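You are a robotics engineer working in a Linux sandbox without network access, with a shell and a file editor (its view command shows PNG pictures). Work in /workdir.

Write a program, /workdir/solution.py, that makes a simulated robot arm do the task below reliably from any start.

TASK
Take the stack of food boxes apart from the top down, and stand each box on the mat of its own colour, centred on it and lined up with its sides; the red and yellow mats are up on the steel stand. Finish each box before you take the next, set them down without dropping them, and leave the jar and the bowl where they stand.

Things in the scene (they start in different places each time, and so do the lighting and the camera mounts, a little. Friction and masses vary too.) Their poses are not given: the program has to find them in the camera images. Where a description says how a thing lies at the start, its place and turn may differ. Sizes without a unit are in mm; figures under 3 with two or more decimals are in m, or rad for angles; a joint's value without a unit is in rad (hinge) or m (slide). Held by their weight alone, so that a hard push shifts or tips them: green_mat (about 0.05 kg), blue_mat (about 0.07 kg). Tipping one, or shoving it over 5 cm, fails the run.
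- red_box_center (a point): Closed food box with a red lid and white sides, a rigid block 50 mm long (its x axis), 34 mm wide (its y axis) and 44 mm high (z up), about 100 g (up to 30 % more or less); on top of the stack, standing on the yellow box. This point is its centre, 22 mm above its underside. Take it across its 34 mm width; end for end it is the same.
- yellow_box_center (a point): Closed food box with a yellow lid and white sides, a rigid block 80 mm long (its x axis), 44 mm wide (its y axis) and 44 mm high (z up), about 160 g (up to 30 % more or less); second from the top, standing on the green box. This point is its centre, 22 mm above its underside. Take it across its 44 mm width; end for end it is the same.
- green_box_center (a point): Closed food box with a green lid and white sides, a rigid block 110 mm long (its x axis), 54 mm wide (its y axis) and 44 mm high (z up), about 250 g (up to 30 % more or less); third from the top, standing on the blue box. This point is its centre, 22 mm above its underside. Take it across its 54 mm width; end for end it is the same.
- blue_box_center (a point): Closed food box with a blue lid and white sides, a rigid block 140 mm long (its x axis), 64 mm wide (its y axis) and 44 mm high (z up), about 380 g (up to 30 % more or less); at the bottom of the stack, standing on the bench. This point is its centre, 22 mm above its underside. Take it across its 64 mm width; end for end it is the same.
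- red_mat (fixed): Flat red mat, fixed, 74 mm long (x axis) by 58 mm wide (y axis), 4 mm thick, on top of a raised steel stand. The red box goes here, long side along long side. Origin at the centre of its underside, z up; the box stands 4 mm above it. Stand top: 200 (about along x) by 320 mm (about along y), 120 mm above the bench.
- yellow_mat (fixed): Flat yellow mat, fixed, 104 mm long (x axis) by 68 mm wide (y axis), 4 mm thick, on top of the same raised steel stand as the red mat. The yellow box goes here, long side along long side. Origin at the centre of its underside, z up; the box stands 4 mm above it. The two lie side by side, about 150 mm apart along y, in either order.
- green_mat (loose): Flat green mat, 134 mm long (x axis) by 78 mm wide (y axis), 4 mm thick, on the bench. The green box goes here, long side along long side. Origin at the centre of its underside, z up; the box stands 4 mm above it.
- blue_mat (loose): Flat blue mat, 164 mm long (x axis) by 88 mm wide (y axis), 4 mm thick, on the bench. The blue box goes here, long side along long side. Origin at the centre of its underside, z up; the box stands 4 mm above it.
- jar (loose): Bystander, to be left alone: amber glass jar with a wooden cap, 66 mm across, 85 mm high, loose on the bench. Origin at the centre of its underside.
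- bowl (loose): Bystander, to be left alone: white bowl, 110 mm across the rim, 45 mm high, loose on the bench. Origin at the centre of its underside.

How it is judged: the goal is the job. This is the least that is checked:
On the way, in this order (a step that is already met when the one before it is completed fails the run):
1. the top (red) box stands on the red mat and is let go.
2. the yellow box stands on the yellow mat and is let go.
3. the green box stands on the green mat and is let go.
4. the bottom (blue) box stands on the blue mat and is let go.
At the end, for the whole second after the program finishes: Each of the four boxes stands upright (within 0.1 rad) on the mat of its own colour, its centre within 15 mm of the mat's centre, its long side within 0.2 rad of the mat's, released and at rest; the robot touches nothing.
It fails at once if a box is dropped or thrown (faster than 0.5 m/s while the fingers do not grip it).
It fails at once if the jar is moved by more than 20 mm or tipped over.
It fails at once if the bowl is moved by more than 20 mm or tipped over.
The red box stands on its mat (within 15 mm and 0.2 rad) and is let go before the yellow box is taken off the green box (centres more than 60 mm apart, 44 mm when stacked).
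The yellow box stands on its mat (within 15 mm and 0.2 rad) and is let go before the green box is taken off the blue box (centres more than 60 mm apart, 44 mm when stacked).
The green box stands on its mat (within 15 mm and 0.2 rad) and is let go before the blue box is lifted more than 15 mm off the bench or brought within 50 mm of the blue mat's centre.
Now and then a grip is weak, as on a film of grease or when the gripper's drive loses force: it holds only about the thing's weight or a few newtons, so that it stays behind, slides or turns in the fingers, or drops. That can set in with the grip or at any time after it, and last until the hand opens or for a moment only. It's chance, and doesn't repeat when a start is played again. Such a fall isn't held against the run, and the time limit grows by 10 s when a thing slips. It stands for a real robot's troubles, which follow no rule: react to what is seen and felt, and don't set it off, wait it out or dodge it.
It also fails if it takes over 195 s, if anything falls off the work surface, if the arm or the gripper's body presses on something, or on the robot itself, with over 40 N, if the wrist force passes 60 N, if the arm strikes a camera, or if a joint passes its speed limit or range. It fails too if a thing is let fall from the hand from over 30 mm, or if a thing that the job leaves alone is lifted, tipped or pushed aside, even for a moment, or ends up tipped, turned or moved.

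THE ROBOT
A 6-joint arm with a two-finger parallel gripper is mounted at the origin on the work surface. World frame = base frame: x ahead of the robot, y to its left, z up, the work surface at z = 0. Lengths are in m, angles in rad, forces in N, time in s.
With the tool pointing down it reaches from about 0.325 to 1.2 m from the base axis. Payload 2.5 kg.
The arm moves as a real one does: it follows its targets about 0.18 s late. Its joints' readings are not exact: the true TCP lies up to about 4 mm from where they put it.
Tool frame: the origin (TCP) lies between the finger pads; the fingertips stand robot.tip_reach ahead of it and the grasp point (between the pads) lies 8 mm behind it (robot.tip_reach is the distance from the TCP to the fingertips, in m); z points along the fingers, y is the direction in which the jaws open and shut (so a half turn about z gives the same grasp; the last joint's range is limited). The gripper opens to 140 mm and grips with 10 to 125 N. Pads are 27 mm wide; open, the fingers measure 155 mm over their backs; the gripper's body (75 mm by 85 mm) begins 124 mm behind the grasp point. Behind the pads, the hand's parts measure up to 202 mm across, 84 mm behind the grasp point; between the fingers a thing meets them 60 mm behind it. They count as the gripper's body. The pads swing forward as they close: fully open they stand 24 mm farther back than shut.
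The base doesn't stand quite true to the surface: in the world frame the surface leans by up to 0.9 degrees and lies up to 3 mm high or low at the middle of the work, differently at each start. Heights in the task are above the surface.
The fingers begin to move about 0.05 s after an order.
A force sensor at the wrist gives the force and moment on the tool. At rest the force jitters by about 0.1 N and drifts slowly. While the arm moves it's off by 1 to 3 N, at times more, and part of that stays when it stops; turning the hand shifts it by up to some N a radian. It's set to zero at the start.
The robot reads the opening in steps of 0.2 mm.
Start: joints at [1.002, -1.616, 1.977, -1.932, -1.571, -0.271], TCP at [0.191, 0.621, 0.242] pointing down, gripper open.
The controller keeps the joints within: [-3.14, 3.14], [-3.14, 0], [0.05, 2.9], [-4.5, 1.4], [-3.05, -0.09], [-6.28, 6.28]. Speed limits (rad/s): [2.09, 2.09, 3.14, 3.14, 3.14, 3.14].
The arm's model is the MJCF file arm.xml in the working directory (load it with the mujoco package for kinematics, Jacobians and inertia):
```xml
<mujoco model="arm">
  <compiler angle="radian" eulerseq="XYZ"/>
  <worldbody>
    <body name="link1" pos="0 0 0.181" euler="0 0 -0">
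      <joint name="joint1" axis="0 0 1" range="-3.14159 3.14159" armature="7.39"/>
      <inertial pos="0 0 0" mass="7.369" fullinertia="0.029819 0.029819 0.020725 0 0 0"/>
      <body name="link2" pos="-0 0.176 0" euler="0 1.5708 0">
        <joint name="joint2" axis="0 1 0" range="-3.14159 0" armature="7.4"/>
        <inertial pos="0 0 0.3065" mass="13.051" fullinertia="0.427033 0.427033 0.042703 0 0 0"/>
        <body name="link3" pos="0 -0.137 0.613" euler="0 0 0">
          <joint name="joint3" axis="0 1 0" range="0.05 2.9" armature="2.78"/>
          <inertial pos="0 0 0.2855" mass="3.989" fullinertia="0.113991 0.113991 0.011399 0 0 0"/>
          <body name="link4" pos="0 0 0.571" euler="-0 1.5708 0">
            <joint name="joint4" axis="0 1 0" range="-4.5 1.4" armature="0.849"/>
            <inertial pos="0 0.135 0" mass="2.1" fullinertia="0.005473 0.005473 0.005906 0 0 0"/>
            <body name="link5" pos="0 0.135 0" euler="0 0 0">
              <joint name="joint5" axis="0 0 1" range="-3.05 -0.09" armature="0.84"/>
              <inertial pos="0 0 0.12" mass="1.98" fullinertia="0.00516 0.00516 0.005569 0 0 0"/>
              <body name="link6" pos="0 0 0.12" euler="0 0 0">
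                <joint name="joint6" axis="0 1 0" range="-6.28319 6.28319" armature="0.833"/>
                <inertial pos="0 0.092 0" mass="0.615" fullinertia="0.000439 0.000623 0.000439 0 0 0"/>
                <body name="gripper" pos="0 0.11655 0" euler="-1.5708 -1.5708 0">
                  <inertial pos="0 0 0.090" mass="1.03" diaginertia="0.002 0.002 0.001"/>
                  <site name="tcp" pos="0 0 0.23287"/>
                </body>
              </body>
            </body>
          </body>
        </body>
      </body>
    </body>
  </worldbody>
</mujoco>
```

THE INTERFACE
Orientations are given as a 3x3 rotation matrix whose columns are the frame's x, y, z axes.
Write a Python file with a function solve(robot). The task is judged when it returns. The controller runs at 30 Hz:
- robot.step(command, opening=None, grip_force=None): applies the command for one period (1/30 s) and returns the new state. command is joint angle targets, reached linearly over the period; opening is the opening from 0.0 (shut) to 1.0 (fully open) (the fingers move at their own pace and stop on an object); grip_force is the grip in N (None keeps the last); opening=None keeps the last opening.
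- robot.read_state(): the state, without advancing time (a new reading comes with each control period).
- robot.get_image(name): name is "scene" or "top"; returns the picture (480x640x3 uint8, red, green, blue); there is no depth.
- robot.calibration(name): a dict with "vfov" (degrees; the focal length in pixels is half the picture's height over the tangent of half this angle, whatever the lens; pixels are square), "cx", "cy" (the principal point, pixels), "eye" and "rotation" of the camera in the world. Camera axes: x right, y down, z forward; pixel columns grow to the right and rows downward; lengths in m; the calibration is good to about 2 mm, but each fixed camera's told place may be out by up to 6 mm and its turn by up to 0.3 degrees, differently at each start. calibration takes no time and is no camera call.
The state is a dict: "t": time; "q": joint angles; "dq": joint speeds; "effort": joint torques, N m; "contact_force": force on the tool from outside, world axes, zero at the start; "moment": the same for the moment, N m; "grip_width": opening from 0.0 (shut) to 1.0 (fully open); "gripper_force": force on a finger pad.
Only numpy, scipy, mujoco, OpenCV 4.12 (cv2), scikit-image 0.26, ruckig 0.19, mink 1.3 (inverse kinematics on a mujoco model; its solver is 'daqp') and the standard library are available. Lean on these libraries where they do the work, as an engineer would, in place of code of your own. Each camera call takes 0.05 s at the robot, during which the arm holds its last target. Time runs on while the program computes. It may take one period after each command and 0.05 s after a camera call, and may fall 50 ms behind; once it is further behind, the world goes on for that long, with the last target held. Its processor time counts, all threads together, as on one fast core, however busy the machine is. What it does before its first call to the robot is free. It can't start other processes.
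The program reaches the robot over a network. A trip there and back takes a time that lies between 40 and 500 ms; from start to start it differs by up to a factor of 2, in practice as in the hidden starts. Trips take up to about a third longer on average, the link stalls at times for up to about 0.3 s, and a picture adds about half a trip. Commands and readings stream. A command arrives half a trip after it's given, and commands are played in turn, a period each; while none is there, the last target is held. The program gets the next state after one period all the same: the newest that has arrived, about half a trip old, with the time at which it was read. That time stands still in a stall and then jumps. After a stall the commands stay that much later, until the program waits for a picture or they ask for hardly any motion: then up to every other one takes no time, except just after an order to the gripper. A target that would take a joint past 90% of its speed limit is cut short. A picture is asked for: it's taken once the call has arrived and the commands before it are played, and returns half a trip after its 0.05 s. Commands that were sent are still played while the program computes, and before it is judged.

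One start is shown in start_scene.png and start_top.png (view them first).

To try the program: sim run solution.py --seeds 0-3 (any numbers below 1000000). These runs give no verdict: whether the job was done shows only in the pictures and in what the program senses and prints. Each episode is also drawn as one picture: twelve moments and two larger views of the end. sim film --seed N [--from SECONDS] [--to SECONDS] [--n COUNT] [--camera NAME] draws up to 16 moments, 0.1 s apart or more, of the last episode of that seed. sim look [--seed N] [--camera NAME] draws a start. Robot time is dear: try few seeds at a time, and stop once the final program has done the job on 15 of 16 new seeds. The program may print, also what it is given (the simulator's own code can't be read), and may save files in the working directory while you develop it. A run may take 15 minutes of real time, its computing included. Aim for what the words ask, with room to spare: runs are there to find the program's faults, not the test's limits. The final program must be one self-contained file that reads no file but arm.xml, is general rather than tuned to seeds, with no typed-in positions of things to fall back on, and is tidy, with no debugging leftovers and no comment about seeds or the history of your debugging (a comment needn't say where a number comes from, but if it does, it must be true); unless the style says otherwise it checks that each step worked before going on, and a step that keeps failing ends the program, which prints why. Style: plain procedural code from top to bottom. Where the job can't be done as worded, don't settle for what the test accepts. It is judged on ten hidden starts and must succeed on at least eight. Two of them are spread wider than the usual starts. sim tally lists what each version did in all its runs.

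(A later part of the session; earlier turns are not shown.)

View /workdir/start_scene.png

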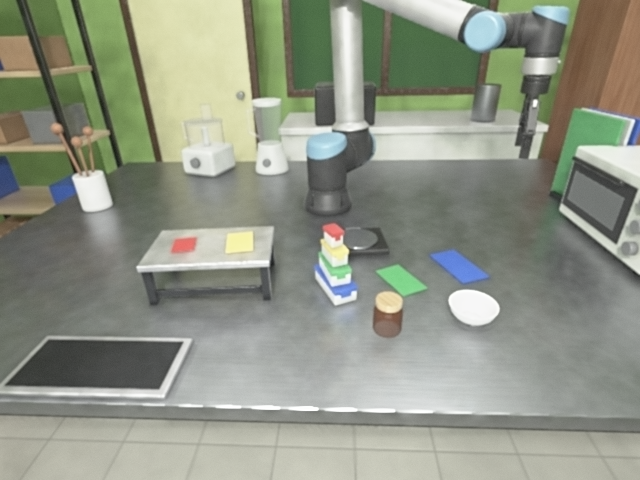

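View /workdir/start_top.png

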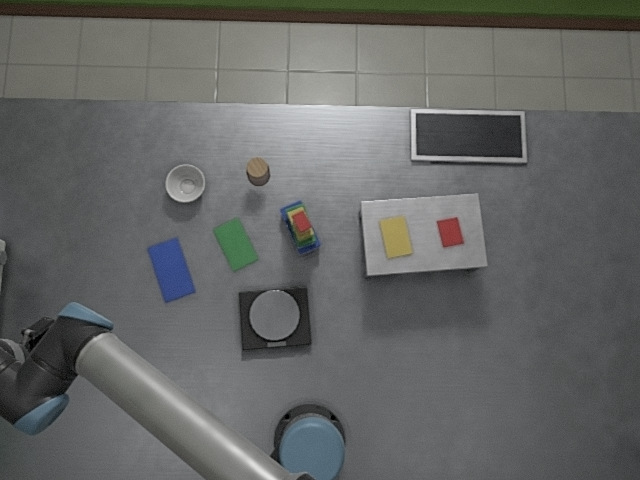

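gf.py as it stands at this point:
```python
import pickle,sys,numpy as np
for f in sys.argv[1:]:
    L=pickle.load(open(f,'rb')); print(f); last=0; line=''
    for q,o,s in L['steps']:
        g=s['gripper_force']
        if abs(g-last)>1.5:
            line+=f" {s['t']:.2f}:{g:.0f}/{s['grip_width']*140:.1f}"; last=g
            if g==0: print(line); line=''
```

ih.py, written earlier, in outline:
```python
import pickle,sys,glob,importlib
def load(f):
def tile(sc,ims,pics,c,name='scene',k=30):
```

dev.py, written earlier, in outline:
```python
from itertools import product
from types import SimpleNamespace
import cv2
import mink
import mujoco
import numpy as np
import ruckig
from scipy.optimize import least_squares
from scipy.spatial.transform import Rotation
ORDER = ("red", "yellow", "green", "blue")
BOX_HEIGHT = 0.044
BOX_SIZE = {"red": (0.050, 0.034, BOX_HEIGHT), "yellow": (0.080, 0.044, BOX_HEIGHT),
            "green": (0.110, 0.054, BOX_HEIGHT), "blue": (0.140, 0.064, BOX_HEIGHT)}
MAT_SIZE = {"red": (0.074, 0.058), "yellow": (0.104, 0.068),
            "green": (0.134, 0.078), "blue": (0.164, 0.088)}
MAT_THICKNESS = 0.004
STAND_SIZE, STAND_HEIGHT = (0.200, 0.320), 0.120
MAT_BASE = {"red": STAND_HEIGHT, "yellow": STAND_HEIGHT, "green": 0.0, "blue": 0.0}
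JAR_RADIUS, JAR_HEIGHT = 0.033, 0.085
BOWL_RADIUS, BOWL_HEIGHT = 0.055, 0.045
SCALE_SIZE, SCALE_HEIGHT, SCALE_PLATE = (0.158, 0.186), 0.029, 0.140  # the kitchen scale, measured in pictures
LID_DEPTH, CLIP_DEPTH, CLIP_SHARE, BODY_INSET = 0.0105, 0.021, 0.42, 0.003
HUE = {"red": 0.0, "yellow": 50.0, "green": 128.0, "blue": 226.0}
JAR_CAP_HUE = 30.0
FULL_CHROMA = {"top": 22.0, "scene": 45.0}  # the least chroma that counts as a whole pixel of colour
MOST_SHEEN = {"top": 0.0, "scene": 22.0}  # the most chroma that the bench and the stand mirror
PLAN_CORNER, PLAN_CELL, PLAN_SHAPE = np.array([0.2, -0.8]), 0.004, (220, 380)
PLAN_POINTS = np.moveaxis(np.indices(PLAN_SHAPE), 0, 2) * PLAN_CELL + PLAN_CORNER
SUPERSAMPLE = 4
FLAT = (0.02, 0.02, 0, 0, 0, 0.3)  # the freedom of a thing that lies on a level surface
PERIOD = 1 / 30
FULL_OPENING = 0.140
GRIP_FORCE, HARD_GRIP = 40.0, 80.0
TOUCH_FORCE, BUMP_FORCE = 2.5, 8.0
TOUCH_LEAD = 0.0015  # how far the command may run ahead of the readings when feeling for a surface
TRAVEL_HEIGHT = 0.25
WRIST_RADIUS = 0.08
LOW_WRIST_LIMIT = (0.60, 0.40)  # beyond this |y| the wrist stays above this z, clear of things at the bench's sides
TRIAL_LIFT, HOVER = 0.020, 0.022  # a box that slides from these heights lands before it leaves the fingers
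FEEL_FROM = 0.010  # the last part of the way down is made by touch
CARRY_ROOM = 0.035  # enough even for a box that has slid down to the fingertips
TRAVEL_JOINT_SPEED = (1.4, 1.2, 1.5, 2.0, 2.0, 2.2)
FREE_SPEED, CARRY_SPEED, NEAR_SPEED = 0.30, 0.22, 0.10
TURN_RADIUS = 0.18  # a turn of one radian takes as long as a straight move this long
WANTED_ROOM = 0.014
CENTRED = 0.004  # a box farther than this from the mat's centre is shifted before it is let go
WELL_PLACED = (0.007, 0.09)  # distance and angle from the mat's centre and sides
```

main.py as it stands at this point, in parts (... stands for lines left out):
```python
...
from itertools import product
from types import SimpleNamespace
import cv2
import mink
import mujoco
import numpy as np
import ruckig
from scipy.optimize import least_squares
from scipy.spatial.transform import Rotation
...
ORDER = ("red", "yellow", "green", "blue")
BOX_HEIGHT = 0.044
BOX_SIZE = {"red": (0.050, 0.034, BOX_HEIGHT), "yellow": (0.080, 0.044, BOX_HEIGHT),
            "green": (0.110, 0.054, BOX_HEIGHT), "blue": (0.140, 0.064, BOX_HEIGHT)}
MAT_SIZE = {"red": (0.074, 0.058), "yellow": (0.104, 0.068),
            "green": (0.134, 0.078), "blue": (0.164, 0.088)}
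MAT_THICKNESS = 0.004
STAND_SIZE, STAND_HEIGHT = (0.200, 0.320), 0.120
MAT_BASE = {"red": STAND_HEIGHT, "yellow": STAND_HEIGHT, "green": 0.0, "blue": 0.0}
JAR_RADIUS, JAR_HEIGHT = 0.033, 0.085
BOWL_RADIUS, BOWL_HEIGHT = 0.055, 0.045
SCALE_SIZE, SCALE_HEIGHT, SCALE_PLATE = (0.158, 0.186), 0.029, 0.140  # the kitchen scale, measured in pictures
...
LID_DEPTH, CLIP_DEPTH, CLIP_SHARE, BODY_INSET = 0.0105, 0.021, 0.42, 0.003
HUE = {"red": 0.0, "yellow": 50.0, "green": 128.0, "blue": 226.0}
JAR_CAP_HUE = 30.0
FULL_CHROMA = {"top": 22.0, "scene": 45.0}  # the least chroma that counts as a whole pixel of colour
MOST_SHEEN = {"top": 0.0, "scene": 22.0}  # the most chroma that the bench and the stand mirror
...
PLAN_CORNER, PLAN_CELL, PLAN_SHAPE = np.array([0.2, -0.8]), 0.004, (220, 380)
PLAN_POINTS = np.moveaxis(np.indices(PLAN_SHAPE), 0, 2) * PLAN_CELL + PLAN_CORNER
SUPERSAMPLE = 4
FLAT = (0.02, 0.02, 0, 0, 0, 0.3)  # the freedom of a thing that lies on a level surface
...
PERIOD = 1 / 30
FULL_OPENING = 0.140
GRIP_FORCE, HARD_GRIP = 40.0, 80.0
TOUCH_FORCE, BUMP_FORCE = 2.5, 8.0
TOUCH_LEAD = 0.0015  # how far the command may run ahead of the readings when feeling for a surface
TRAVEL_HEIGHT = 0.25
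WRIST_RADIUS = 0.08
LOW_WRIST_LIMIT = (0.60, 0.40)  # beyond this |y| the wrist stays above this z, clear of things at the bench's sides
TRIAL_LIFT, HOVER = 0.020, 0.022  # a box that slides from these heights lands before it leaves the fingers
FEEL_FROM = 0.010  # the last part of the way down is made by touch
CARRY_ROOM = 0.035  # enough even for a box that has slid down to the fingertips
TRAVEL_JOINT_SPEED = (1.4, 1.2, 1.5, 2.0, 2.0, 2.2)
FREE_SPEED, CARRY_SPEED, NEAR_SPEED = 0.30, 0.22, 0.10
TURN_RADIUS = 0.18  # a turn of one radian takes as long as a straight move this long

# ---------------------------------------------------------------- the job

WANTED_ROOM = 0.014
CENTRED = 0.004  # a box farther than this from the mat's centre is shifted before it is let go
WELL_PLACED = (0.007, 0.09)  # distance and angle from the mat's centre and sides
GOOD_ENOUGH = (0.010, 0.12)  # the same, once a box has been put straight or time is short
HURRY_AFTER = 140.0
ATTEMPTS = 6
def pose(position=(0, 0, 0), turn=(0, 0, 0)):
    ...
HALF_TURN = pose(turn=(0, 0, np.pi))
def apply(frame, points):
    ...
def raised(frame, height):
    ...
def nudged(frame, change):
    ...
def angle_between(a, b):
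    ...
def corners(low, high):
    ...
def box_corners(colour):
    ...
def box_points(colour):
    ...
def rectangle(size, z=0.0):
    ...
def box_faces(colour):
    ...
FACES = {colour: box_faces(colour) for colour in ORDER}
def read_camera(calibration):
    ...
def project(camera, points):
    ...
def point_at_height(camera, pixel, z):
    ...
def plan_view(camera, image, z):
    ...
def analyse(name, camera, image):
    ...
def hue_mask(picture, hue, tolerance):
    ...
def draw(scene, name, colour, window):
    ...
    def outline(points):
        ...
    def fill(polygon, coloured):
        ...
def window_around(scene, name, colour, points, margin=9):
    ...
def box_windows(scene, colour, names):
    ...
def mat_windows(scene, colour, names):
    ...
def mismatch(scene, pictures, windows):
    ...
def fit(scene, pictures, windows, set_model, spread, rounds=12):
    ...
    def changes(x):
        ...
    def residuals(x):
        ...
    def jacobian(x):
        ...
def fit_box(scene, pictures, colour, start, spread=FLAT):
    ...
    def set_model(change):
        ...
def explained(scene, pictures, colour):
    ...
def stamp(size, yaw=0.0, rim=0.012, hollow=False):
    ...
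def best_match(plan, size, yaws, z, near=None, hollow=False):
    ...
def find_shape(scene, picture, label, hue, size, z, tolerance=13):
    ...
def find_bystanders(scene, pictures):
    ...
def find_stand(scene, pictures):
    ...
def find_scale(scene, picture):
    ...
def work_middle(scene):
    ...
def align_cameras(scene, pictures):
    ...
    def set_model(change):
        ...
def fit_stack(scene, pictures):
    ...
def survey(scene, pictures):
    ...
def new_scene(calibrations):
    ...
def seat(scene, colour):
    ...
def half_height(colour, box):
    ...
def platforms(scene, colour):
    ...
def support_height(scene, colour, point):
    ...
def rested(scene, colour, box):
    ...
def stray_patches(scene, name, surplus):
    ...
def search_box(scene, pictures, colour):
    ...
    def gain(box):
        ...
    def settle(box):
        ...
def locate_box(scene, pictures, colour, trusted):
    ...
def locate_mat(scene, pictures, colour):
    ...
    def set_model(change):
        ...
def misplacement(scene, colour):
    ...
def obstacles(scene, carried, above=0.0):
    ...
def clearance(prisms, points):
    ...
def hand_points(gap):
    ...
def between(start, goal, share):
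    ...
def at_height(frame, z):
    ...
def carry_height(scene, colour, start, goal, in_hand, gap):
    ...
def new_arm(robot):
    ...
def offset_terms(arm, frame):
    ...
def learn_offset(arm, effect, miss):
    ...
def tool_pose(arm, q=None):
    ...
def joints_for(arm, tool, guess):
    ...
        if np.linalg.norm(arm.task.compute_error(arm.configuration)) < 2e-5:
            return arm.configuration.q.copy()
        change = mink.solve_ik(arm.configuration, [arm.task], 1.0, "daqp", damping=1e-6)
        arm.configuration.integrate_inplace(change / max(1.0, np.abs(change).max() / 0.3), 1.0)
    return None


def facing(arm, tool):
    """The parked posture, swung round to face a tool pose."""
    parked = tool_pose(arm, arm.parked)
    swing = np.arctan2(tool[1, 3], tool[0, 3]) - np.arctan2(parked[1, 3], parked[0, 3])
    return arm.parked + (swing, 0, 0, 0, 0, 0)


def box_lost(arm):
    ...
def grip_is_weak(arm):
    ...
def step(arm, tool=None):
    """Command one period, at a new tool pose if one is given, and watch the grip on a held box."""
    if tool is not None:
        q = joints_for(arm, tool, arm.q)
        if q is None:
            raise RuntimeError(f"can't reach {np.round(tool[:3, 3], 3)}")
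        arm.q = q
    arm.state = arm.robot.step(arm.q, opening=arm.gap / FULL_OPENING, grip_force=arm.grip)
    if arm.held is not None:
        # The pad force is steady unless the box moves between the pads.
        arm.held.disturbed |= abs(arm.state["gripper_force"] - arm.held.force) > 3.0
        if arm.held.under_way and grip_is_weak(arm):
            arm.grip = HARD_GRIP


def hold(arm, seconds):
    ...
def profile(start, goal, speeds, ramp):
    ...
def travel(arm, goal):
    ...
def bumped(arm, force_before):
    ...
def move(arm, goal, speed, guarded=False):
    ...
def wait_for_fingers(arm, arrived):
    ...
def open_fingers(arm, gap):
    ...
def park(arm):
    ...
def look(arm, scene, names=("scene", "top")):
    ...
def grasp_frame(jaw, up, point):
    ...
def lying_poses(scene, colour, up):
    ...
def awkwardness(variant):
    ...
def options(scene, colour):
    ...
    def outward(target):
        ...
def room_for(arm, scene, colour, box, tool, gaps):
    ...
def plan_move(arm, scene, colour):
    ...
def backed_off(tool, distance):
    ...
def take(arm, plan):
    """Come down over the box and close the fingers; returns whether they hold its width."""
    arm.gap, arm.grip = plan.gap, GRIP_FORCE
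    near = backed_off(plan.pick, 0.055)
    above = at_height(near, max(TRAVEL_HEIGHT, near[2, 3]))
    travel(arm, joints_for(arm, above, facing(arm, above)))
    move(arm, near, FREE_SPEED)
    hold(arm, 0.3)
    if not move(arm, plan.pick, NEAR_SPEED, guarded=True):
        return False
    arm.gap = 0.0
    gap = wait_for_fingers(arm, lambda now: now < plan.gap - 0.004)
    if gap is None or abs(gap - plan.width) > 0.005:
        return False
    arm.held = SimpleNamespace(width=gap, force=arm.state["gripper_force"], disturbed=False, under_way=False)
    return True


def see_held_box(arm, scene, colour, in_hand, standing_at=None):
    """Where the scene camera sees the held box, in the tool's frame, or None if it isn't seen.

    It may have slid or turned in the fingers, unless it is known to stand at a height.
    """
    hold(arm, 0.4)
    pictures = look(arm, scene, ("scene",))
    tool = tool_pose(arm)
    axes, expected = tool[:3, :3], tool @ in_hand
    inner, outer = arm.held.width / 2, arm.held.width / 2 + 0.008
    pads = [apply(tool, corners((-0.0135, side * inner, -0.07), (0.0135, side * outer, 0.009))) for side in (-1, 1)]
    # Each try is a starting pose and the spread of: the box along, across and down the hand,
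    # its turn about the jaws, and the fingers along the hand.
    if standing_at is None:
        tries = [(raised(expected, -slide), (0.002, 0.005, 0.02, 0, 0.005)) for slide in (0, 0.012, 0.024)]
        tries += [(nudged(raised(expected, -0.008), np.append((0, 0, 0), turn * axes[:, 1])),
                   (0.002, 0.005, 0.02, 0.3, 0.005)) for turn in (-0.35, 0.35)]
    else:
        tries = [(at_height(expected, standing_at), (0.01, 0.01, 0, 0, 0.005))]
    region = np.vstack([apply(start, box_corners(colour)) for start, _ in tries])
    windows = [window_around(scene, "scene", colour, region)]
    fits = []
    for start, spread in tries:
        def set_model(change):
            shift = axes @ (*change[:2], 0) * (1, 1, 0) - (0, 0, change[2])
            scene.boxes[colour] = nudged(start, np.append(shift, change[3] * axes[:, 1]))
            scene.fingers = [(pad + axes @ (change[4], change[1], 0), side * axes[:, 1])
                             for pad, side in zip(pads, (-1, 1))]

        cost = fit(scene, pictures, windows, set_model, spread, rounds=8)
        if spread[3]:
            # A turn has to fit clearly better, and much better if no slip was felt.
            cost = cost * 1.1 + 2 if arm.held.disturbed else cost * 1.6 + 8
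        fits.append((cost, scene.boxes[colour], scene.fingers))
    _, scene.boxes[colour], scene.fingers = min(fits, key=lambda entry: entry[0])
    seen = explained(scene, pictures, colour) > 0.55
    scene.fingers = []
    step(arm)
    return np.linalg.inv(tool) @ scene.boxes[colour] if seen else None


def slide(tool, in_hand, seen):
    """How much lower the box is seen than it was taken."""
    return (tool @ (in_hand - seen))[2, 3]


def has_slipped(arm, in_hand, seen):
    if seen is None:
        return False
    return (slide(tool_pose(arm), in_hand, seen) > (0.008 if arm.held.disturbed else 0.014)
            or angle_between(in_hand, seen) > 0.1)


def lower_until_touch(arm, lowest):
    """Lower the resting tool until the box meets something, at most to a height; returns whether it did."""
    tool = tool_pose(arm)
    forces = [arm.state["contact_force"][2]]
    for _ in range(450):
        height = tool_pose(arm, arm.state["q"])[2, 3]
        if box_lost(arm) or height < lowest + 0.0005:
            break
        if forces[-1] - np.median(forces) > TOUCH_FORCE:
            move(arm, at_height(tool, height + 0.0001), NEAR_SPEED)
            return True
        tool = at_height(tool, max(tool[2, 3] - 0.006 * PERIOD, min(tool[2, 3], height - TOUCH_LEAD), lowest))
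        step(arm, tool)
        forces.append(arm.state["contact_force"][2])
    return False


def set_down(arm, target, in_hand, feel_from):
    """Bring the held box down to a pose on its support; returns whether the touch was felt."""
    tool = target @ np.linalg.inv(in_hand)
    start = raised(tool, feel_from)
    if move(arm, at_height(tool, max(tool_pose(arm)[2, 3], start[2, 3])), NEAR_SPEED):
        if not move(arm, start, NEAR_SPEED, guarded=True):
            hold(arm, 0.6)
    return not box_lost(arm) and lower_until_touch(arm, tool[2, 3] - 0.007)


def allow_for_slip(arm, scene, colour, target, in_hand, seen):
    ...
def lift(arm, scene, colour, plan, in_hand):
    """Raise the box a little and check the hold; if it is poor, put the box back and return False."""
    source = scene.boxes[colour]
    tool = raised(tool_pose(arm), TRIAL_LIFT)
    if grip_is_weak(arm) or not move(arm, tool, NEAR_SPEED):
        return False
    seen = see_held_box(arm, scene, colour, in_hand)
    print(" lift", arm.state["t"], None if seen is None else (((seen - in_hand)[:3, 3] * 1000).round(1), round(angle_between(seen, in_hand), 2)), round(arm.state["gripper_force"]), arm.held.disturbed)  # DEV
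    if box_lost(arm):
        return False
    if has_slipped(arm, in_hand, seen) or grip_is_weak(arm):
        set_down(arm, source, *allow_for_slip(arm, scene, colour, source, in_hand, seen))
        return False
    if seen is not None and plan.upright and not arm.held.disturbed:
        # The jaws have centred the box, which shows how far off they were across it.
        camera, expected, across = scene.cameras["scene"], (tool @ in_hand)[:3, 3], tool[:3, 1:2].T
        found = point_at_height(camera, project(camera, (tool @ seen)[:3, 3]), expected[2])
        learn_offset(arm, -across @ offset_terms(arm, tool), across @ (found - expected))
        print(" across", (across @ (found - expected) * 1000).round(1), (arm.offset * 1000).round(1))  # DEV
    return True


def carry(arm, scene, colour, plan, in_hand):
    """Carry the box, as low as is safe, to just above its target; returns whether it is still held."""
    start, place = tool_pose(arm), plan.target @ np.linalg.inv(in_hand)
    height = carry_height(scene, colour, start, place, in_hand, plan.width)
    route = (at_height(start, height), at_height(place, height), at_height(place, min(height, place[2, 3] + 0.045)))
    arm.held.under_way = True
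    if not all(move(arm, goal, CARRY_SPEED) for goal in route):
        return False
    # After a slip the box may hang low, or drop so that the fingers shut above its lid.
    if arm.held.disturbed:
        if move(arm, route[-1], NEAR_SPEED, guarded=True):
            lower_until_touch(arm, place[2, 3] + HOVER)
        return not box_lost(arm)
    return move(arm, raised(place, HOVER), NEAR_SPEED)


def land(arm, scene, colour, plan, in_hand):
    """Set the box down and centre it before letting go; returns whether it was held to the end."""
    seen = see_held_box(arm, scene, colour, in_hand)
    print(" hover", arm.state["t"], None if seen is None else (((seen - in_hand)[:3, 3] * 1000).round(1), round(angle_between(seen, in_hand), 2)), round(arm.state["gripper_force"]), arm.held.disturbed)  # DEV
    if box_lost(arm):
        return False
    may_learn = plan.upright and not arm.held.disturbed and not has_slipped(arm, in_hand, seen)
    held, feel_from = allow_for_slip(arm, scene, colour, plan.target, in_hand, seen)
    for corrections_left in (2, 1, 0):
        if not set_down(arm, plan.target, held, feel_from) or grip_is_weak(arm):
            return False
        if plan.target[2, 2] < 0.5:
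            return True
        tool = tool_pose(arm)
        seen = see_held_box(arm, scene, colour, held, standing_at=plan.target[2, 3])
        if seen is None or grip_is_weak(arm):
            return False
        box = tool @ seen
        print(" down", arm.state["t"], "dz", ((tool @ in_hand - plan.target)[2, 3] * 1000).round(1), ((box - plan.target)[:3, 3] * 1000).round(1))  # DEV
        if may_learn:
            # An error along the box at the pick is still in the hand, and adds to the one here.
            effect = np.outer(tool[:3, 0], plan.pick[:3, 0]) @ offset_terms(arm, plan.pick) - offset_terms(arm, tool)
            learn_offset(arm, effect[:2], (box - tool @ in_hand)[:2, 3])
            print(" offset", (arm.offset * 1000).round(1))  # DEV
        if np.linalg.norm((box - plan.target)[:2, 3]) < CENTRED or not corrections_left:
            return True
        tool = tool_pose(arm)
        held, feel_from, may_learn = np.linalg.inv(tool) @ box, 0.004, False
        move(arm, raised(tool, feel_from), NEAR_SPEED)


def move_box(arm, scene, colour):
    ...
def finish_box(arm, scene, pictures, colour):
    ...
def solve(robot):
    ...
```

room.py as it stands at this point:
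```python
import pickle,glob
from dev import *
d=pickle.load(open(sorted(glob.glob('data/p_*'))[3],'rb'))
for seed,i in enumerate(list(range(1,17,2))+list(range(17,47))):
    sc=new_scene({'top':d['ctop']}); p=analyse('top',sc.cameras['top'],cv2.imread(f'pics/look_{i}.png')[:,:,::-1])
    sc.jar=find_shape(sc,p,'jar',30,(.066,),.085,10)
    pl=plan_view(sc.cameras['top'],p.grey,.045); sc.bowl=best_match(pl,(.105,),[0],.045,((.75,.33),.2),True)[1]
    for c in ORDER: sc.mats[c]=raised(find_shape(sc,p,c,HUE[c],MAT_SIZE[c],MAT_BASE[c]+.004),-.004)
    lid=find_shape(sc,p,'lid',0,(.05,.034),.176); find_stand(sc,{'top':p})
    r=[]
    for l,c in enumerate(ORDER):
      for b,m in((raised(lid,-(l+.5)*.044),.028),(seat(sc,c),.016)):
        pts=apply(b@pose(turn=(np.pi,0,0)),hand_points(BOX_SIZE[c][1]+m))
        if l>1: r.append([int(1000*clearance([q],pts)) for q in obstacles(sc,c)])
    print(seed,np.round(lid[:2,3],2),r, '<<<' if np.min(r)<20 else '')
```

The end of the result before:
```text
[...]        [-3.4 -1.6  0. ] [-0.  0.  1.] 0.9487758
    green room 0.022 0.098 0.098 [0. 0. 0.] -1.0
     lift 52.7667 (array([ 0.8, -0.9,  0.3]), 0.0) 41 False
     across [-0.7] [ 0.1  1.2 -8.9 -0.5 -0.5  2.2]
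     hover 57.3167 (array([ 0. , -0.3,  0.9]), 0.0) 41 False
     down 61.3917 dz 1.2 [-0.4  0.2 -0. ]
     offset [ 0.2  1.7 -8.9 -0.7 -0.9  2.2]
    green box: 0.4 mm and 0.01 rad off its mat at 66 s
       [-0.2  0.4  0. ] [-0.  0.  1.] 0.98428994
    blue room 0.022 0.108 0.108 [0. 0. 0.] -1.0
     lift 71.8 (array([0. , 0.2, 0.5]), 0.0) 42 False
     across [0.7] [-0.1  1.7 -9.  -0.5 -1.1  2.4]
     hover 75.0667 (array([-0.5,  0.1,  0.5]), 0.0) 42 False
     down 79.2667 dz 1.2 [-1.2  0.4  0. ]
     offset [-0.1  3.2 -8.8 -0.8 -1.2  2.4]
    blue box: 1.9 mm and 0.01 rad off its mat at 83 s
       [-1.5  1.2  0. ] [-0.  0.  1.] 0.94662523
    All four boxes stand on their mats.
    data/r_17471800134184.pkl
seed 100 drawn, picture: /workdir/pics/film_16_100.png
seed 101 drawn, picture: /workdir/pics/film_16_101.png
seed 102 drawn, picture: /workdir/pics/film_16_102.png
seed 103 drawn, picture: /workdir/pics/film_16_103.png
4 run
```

```bash
cd /workdir; sed -i 's/>1.5/>float(__import__("os").environ.get("TH",1.5))/' gf.py; TH=0.5 python3 gf.py data/r_17475146621807.pkl data/r_17475618624405.pkl; cat > fin.py <<'E'
from ih import *
rows=[]
for f in sys.argv[1:]:
    sn,sc,ims=load(f)[-1]; r=[]
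    for c in ORDER:
        m=sc.mats[c]; t=[]
        for n,z in (('top',.048),):
            x,y=np.mgrid[-.1:.1:.0005,-.06:.06:.0005]; uv=project(sc.cameras[n],apply(m,np.dstack([x,y,x*0+z]))).astype('float32')
            im=cv2.remap(ims[n][:,:,::-1].copy(),uv[...,0],uv[...,1],cv2.INTER_CUBIC); im=cv2.convertScaleAbs(im,alpha=1.8,beta=-30)
            l,w,_=BOX_SIZE[c]
            for a in(-1,1):
              for b in(-1,1): cv2.drawMarker(im,(int(120+b*w*1000),int(200+a*l*1000)),(255,255,255),0,12)
            r.append(im)
    rows.append(np.hstack(r))
cv2.imwrite('z.png',np.vstack([np.hstack(rows[i:i+2]) for i in range(0,len(rows),2)]))
E
python3 fin.py data/r_1747*
```

View /workdir/z.png

```text
data/r_17475146621807.pkl
 6.93:25/33.1 6.97:40/32.7 18.02:40/32.7 18.13:41/32.7 18.32:40/32.7 18.48:40/32.7 20.88:40/32.7 20.98:41/32.7 21.20:40/32.7 22.12:16/33.6 22.15:0/38.7
 30.23:41/42.7 30.62:41/42.7 31.65:48/42.3 42.43:49/42.3 42.56:49/42.3 42.67:50/42.3 42.77:49/42.3 42.87:48/42.3 43.73:26/43.3 43.76:0/50.1
 51.67:3/59.0 51.70:40/52.7 51.73:42/52.7 60.43:42/52.7 60.52:43/52.7 60.59:43/52.7 60.73:42/52.7 60.80:42/52.7 61.74:0/60.7
 69.92:24/63.1 69.96:43/62.7 70.32:42/62.7 71.87:41/62.7 71.91:41/62.6 79.10:41/62.6 79.22:42/62.6 79.54:41/62.6 80.38:0/64.8
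data/r_17475618624405.pkl
 8.12:40/32.5 8.16:40/32.5 8.66:40/32.5 18.70:40/32.5 18.82:41/32.5 19.07:40/32.5 20.08:0/35.0
 28.88:27/43.3 28.93:41/42.7 38.67:41/42.7 38.89:42/42.7 39.09:41/42.7 39.17:41/42.7 40.12:0/45.0 49.07:39/52.5 49.10:41/52.5 50.75:26/53.1 50.78:20/53.3 50.82:49/52.2 50.95:87/50.7 63.10:87/50.7 63.24:88/50.7 63.52:88/50.7 66.52:88/50.7 66.77:88/50.7 67.79:0/58.6
 76.79:22/63.1 76.85:42/62.6 77.34:41/62.6 85.67:42/62.6 85.78:42/62.6 85.88:43/62.6 86.07:42/62.6 86.19:41/62.6 87.12:0/68.4
```

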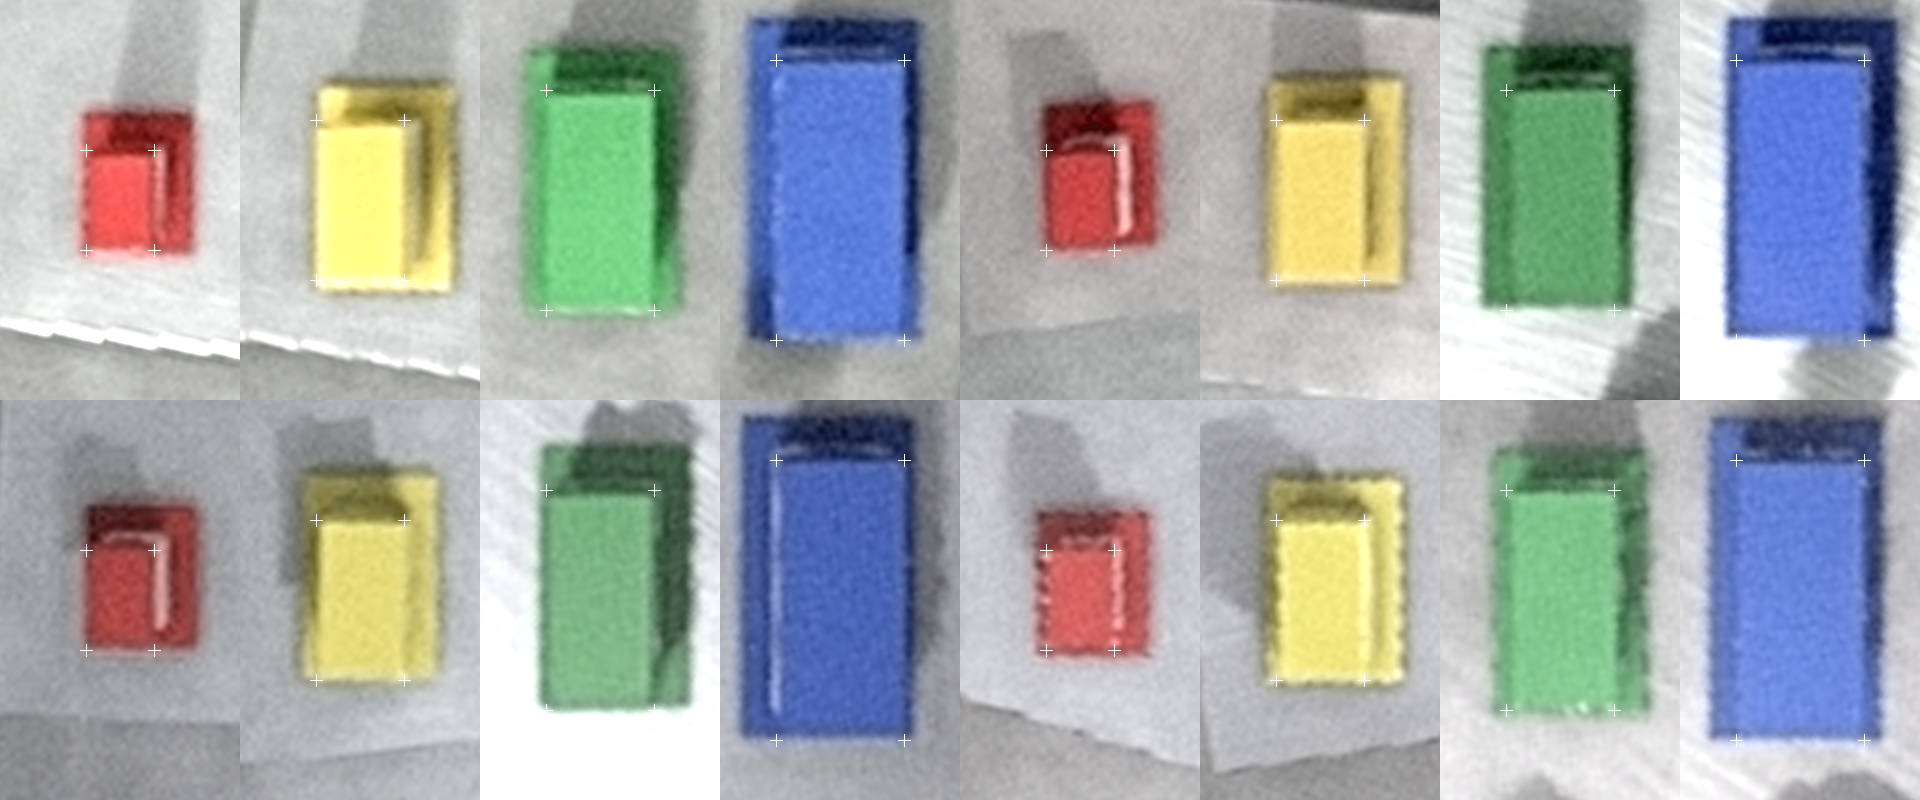

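```bash
cd /workdir; python3 - <<'E'
s=open('main.py').read()
def rep(a,b):
    global s
    assert s.count(a)==1,(s.count(a),a); s=s.replace(a,b)
def sub(a,b,new):
    global s
    i=s.index(a); j=s.index(b,i); s=s[:i]+new+s[j:]
rep("FEEL_FROM = 0.010  # the last part of the way down is made by touch\n","")
rep("range(450)","range(900)")
sub("def set_down","def lift(",'''def set_down(arm, target, in_hand):
    """Line the held box up over a pose and lower it by touch; returns whether the touch was felt."""
    tool = target @ np.linalg.inv(in_hand)
    above = at_height(tool, max(tool_pose(arm)[2, 3], tool[2, 3] + 0.004))
    return move(arm, above, NEAR_SPEED, guarded=True) and lower_until_touch(arm, tool[2, 3] - 0.007)


def allow_for_slip(arm, scene, colour, target, in_hand, seen):
    """The hold to assume in setting a box down, given how it was taken and how it is seen now."""
    held = in_hand.copy()
    if has_slipped(arm, in_hand, seen):
        # The hand leans to level a box that has turned, if there is room for that.
        room = room_for(arm, scene, colour, target, target @ np.linalg.inv(seen), [arm.held.width])
        if room is not None and room[0] > 0.005:
            return seen
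        held[:3, 3] = seen[:3, 3]
    elif seen is not None:
        held[1, 3] = seen[1, 3]
    return held


''')
sub("def slide(","def lower_until",'''def has_slipped(arm, in_hand, seen):
    if seen is None:
        return False
    sunk = (tool_pose(arm) @ (in_hand - seen))[2, 3]
    return sunk > (0.008 if arm.held.disturbed else 0.014) or angle_between(in_hand, seen) > 0.1


''')
rep("source, *allow_for_slip","source, allow_for_slip")
rep("held, feel_from = allow_for_slip","held = allow_for_slip")
rep("set_down(arm, plan.target, held, feel_from)","set_down(arm, plan.target, held)")
rep('''        held, feel_from, may_learn = np.linalg.inv(tool) @ box, 0.004, False
        move(arm, raised(tool, feel_from), NEAR_SPEED)
''','''        held, may_learn = np.linalg.inv(tool) @ box, False
        move(arm, raised(tool, 0.004), NEAR_SPEED)
''')
sub("    if arm.held.disturbed:\n        if move","def land",'''    if not arm.held.disturbed:
        move(arm, raised(place, HOVER), NEAR_SPEED, guarded=True)
    elif move(arm, route[-1], NEAR_SPEED, guarded=True):
        lower_until_touch(arm, place[2, 3] + HOVER)
    return not box_lost(arm)


''')
rep('''    if tool is not None:
        q = joints_for(arm, tool, arm.q)
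        if q is None:
            raise RuntimeError(f"can't reach {np.round(tool[:3, 3], 3)}")
        arm.q = q
''','''    if tool is not None:
        arm.q = reach(arm, tool, arm.q)
''')
rep("def facing(",'''def reach(arm, tool, guess):
    q = joints_for(arm, tool, guess)
    if q is None:
        raise RuntimeError(f"can't reach {np.round(tool[:3, 3], 3)}")
    return q


def facing(''')
rep("travel(arm, joints_for(","travel(arm, reach(")
rep("    hold(arm, 0.4)\n","    hold(arm, 0.35)\n")
open('main.py','w').write(s)
E
cat main.py rec.py > dev.py
cat > marg.py <<'E'
import pickle,glob,dev
from dev import *
d=pickle.load(open(sorted(glob.glob('data/p_*'))[3],'rb')); bm=dev.best_match; A=[]
def b(*a,**k):
    r=bm(*a,**k); A[-1].append(r[0]); return r
dev.best_match=b; Y=[]
for seed,i in enumerate(list(range(1,17,2))+list(range(17,47))):
    A.append([]); sc=new_scene({'top':d['ctop']}); p=analyse('top',sc.cameras['top'],cv2.imread(f'pics/look_{i}.png')[:,:,::-1])
    find_shape(sc,p,'jar',30,(.066,),.085,10)
    for c in ORDER: find_shape(sc,p,c,HUE[c],MAT_SIZE[c],MAT_BASE[c]+.004)
    find_shape(sc,p,'lid',0,(.05,.034),.176); find_scale(sc,p); Y.append([*sc.scale[:2,3],sc.scale[1,0]])
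print('jar, 4 mats, lid, plate, scale: min',np.min(A,0).round(2),'median',np.median(A,0).round(2)); print(np.min(Y,0),np.max(Y,0))
E
python3 marg.py; (cat main.py topple.py; echo MODE=0; cat rec.py) > t0.py; sim run t0.py --seeds 2
```

```text
jar, 4 mats, lid, plate, scale: min [0.79 0.68 0.58 0.71 0.64 0.76 0.57 0.67] median [0.89 0.78 0.75 0.88 0.74 0.84 0.79 0.84]
[ 0.296       0.068      -0.99820054] [0.348      0.112      0.16839745]
seed 2: ran (139.76 s, 5.68 s of it while the program computed)
  peaks (forces smoothed over 0.04 s; joint_speed as a share of its limit): {'wrist_N': 19.98, 'joint_speed': 0.7}
  printed:
    red room 0.022 0.094 0.08 [0.    0.    0.014] -0.71
     lift 8.5417 (array([0.1, 2.7, 2.4]), 0.0) 40 False
     hover 14.9167 (array([-4.5,  2.2,  4.6]), 0.0) 40 False
    TEST topple red [0. 1. 0.] None
    TEST found [  2.1   3.5 -15.6] [0. 1. 0.] 1.0538841
    red room 0.022 0.094 0.094 [-0.003  0.     0.011] -0.71
     lift 31.5583 (array([-0.4,  2.6,  0.2]), 0.0) 41 False
     hover 36.9667 (array([0.6, 1.2, 1.1]), 0.0) 41 False
     down 43.0083 dz 0.1 [-4.6 -2.   0. ]
     down 45.9 dz 0.2 [-1.7 -0.6  0. ]
    red box: 4.0 mm and 0.00 rad off its mat at 50 s
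       [3.2 2.5 0. ] [ 0. -0.  1.] 0.93737096
    yellow room 0.022 0.088 0.088 [ 0.    -0.     0.014] -0.71
     lift 55.8583 (array([ 1.6, -0.3,  1.8]), 0.0) 40 False
     hover 62.0 (array([-2.3,  2.9,  7.1]), 0.0) 40 False
    TEST topple yellow [1. 0. 0.] None
    TEST found [  1.1   1.1 -15.3] [-1.  0.  0.] 1.0020266
    yellow room 0.022 0.088 0.088 [-0.003  0.     0.011] -0.71
     lift 77.325 (array([-0.5,  0.5,  0.3]), 0.0) 38 False
     hover 82.825 (array([-0.6, -1.9, -0.3]), 0.0) 38 False
     down 88.6833 dz 0.6 [-5.7 -2.7  0. ]
     down 91.575 dz 0.7 [-0.7 -0.7 -0. ]
    yellow box: 4.0 mm and 0.01 rad off its mat at 96 s
       [4.  0.7 0. ] [0. 0. 1.] 0.9674933
    green room 0.022 0.098 0.098 [ 0. -0.  0.] -1.0
     lift 102.15 (array([0.1, 0.7, 1.8]), 0.0) 42 False
     across [2.7] [-1.2 -0.1 -1.6 -0.8 -0.  -1. ]
     hover 106.3917 (array([ 0. , -3.9, -0.3]), 0.0) 42 False
     down 112.15 dz 0.9 [-2.5 -0.1  0. ]
     offset [-2.4 -0.1 -2.7  1.2  0.2  0.5]
    green box: 2.9 mm and 0.01 rad off its mat at 117 s
       [-2.8  0.6  0. ] [0. 0. 1.] 0.996574
    blue room 0.022 0.108 0.108 [0. 0. 0.] -1.0
     lift 122.825 (array([-0.2, -0.3,  0.6]), 0.0) 42 False
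     across [0.3] [-2.5 -0.1 -2.8  1.2  0.2  0.5]
     hover 127.9417 (array([-0. , -0.1,  0.8]), 0.0) 42 False
     down 133.15 dz 1.7 [-3.   0.1  0. ]
     offset [-0.7  0.3 -6.3  1.2  0.   1.7]
    blue box: 3.4 mm and 0.02 rad off its mat at 138 s
       [-3.4  0.3  0. ] [0. 0. 1.] 0.9689954
    All four boxes stand on their mats.
    data/r_17677818878149.pkl
seed 2 drawn, picture: /workdir/pics/film_17_2.png
1 run
```

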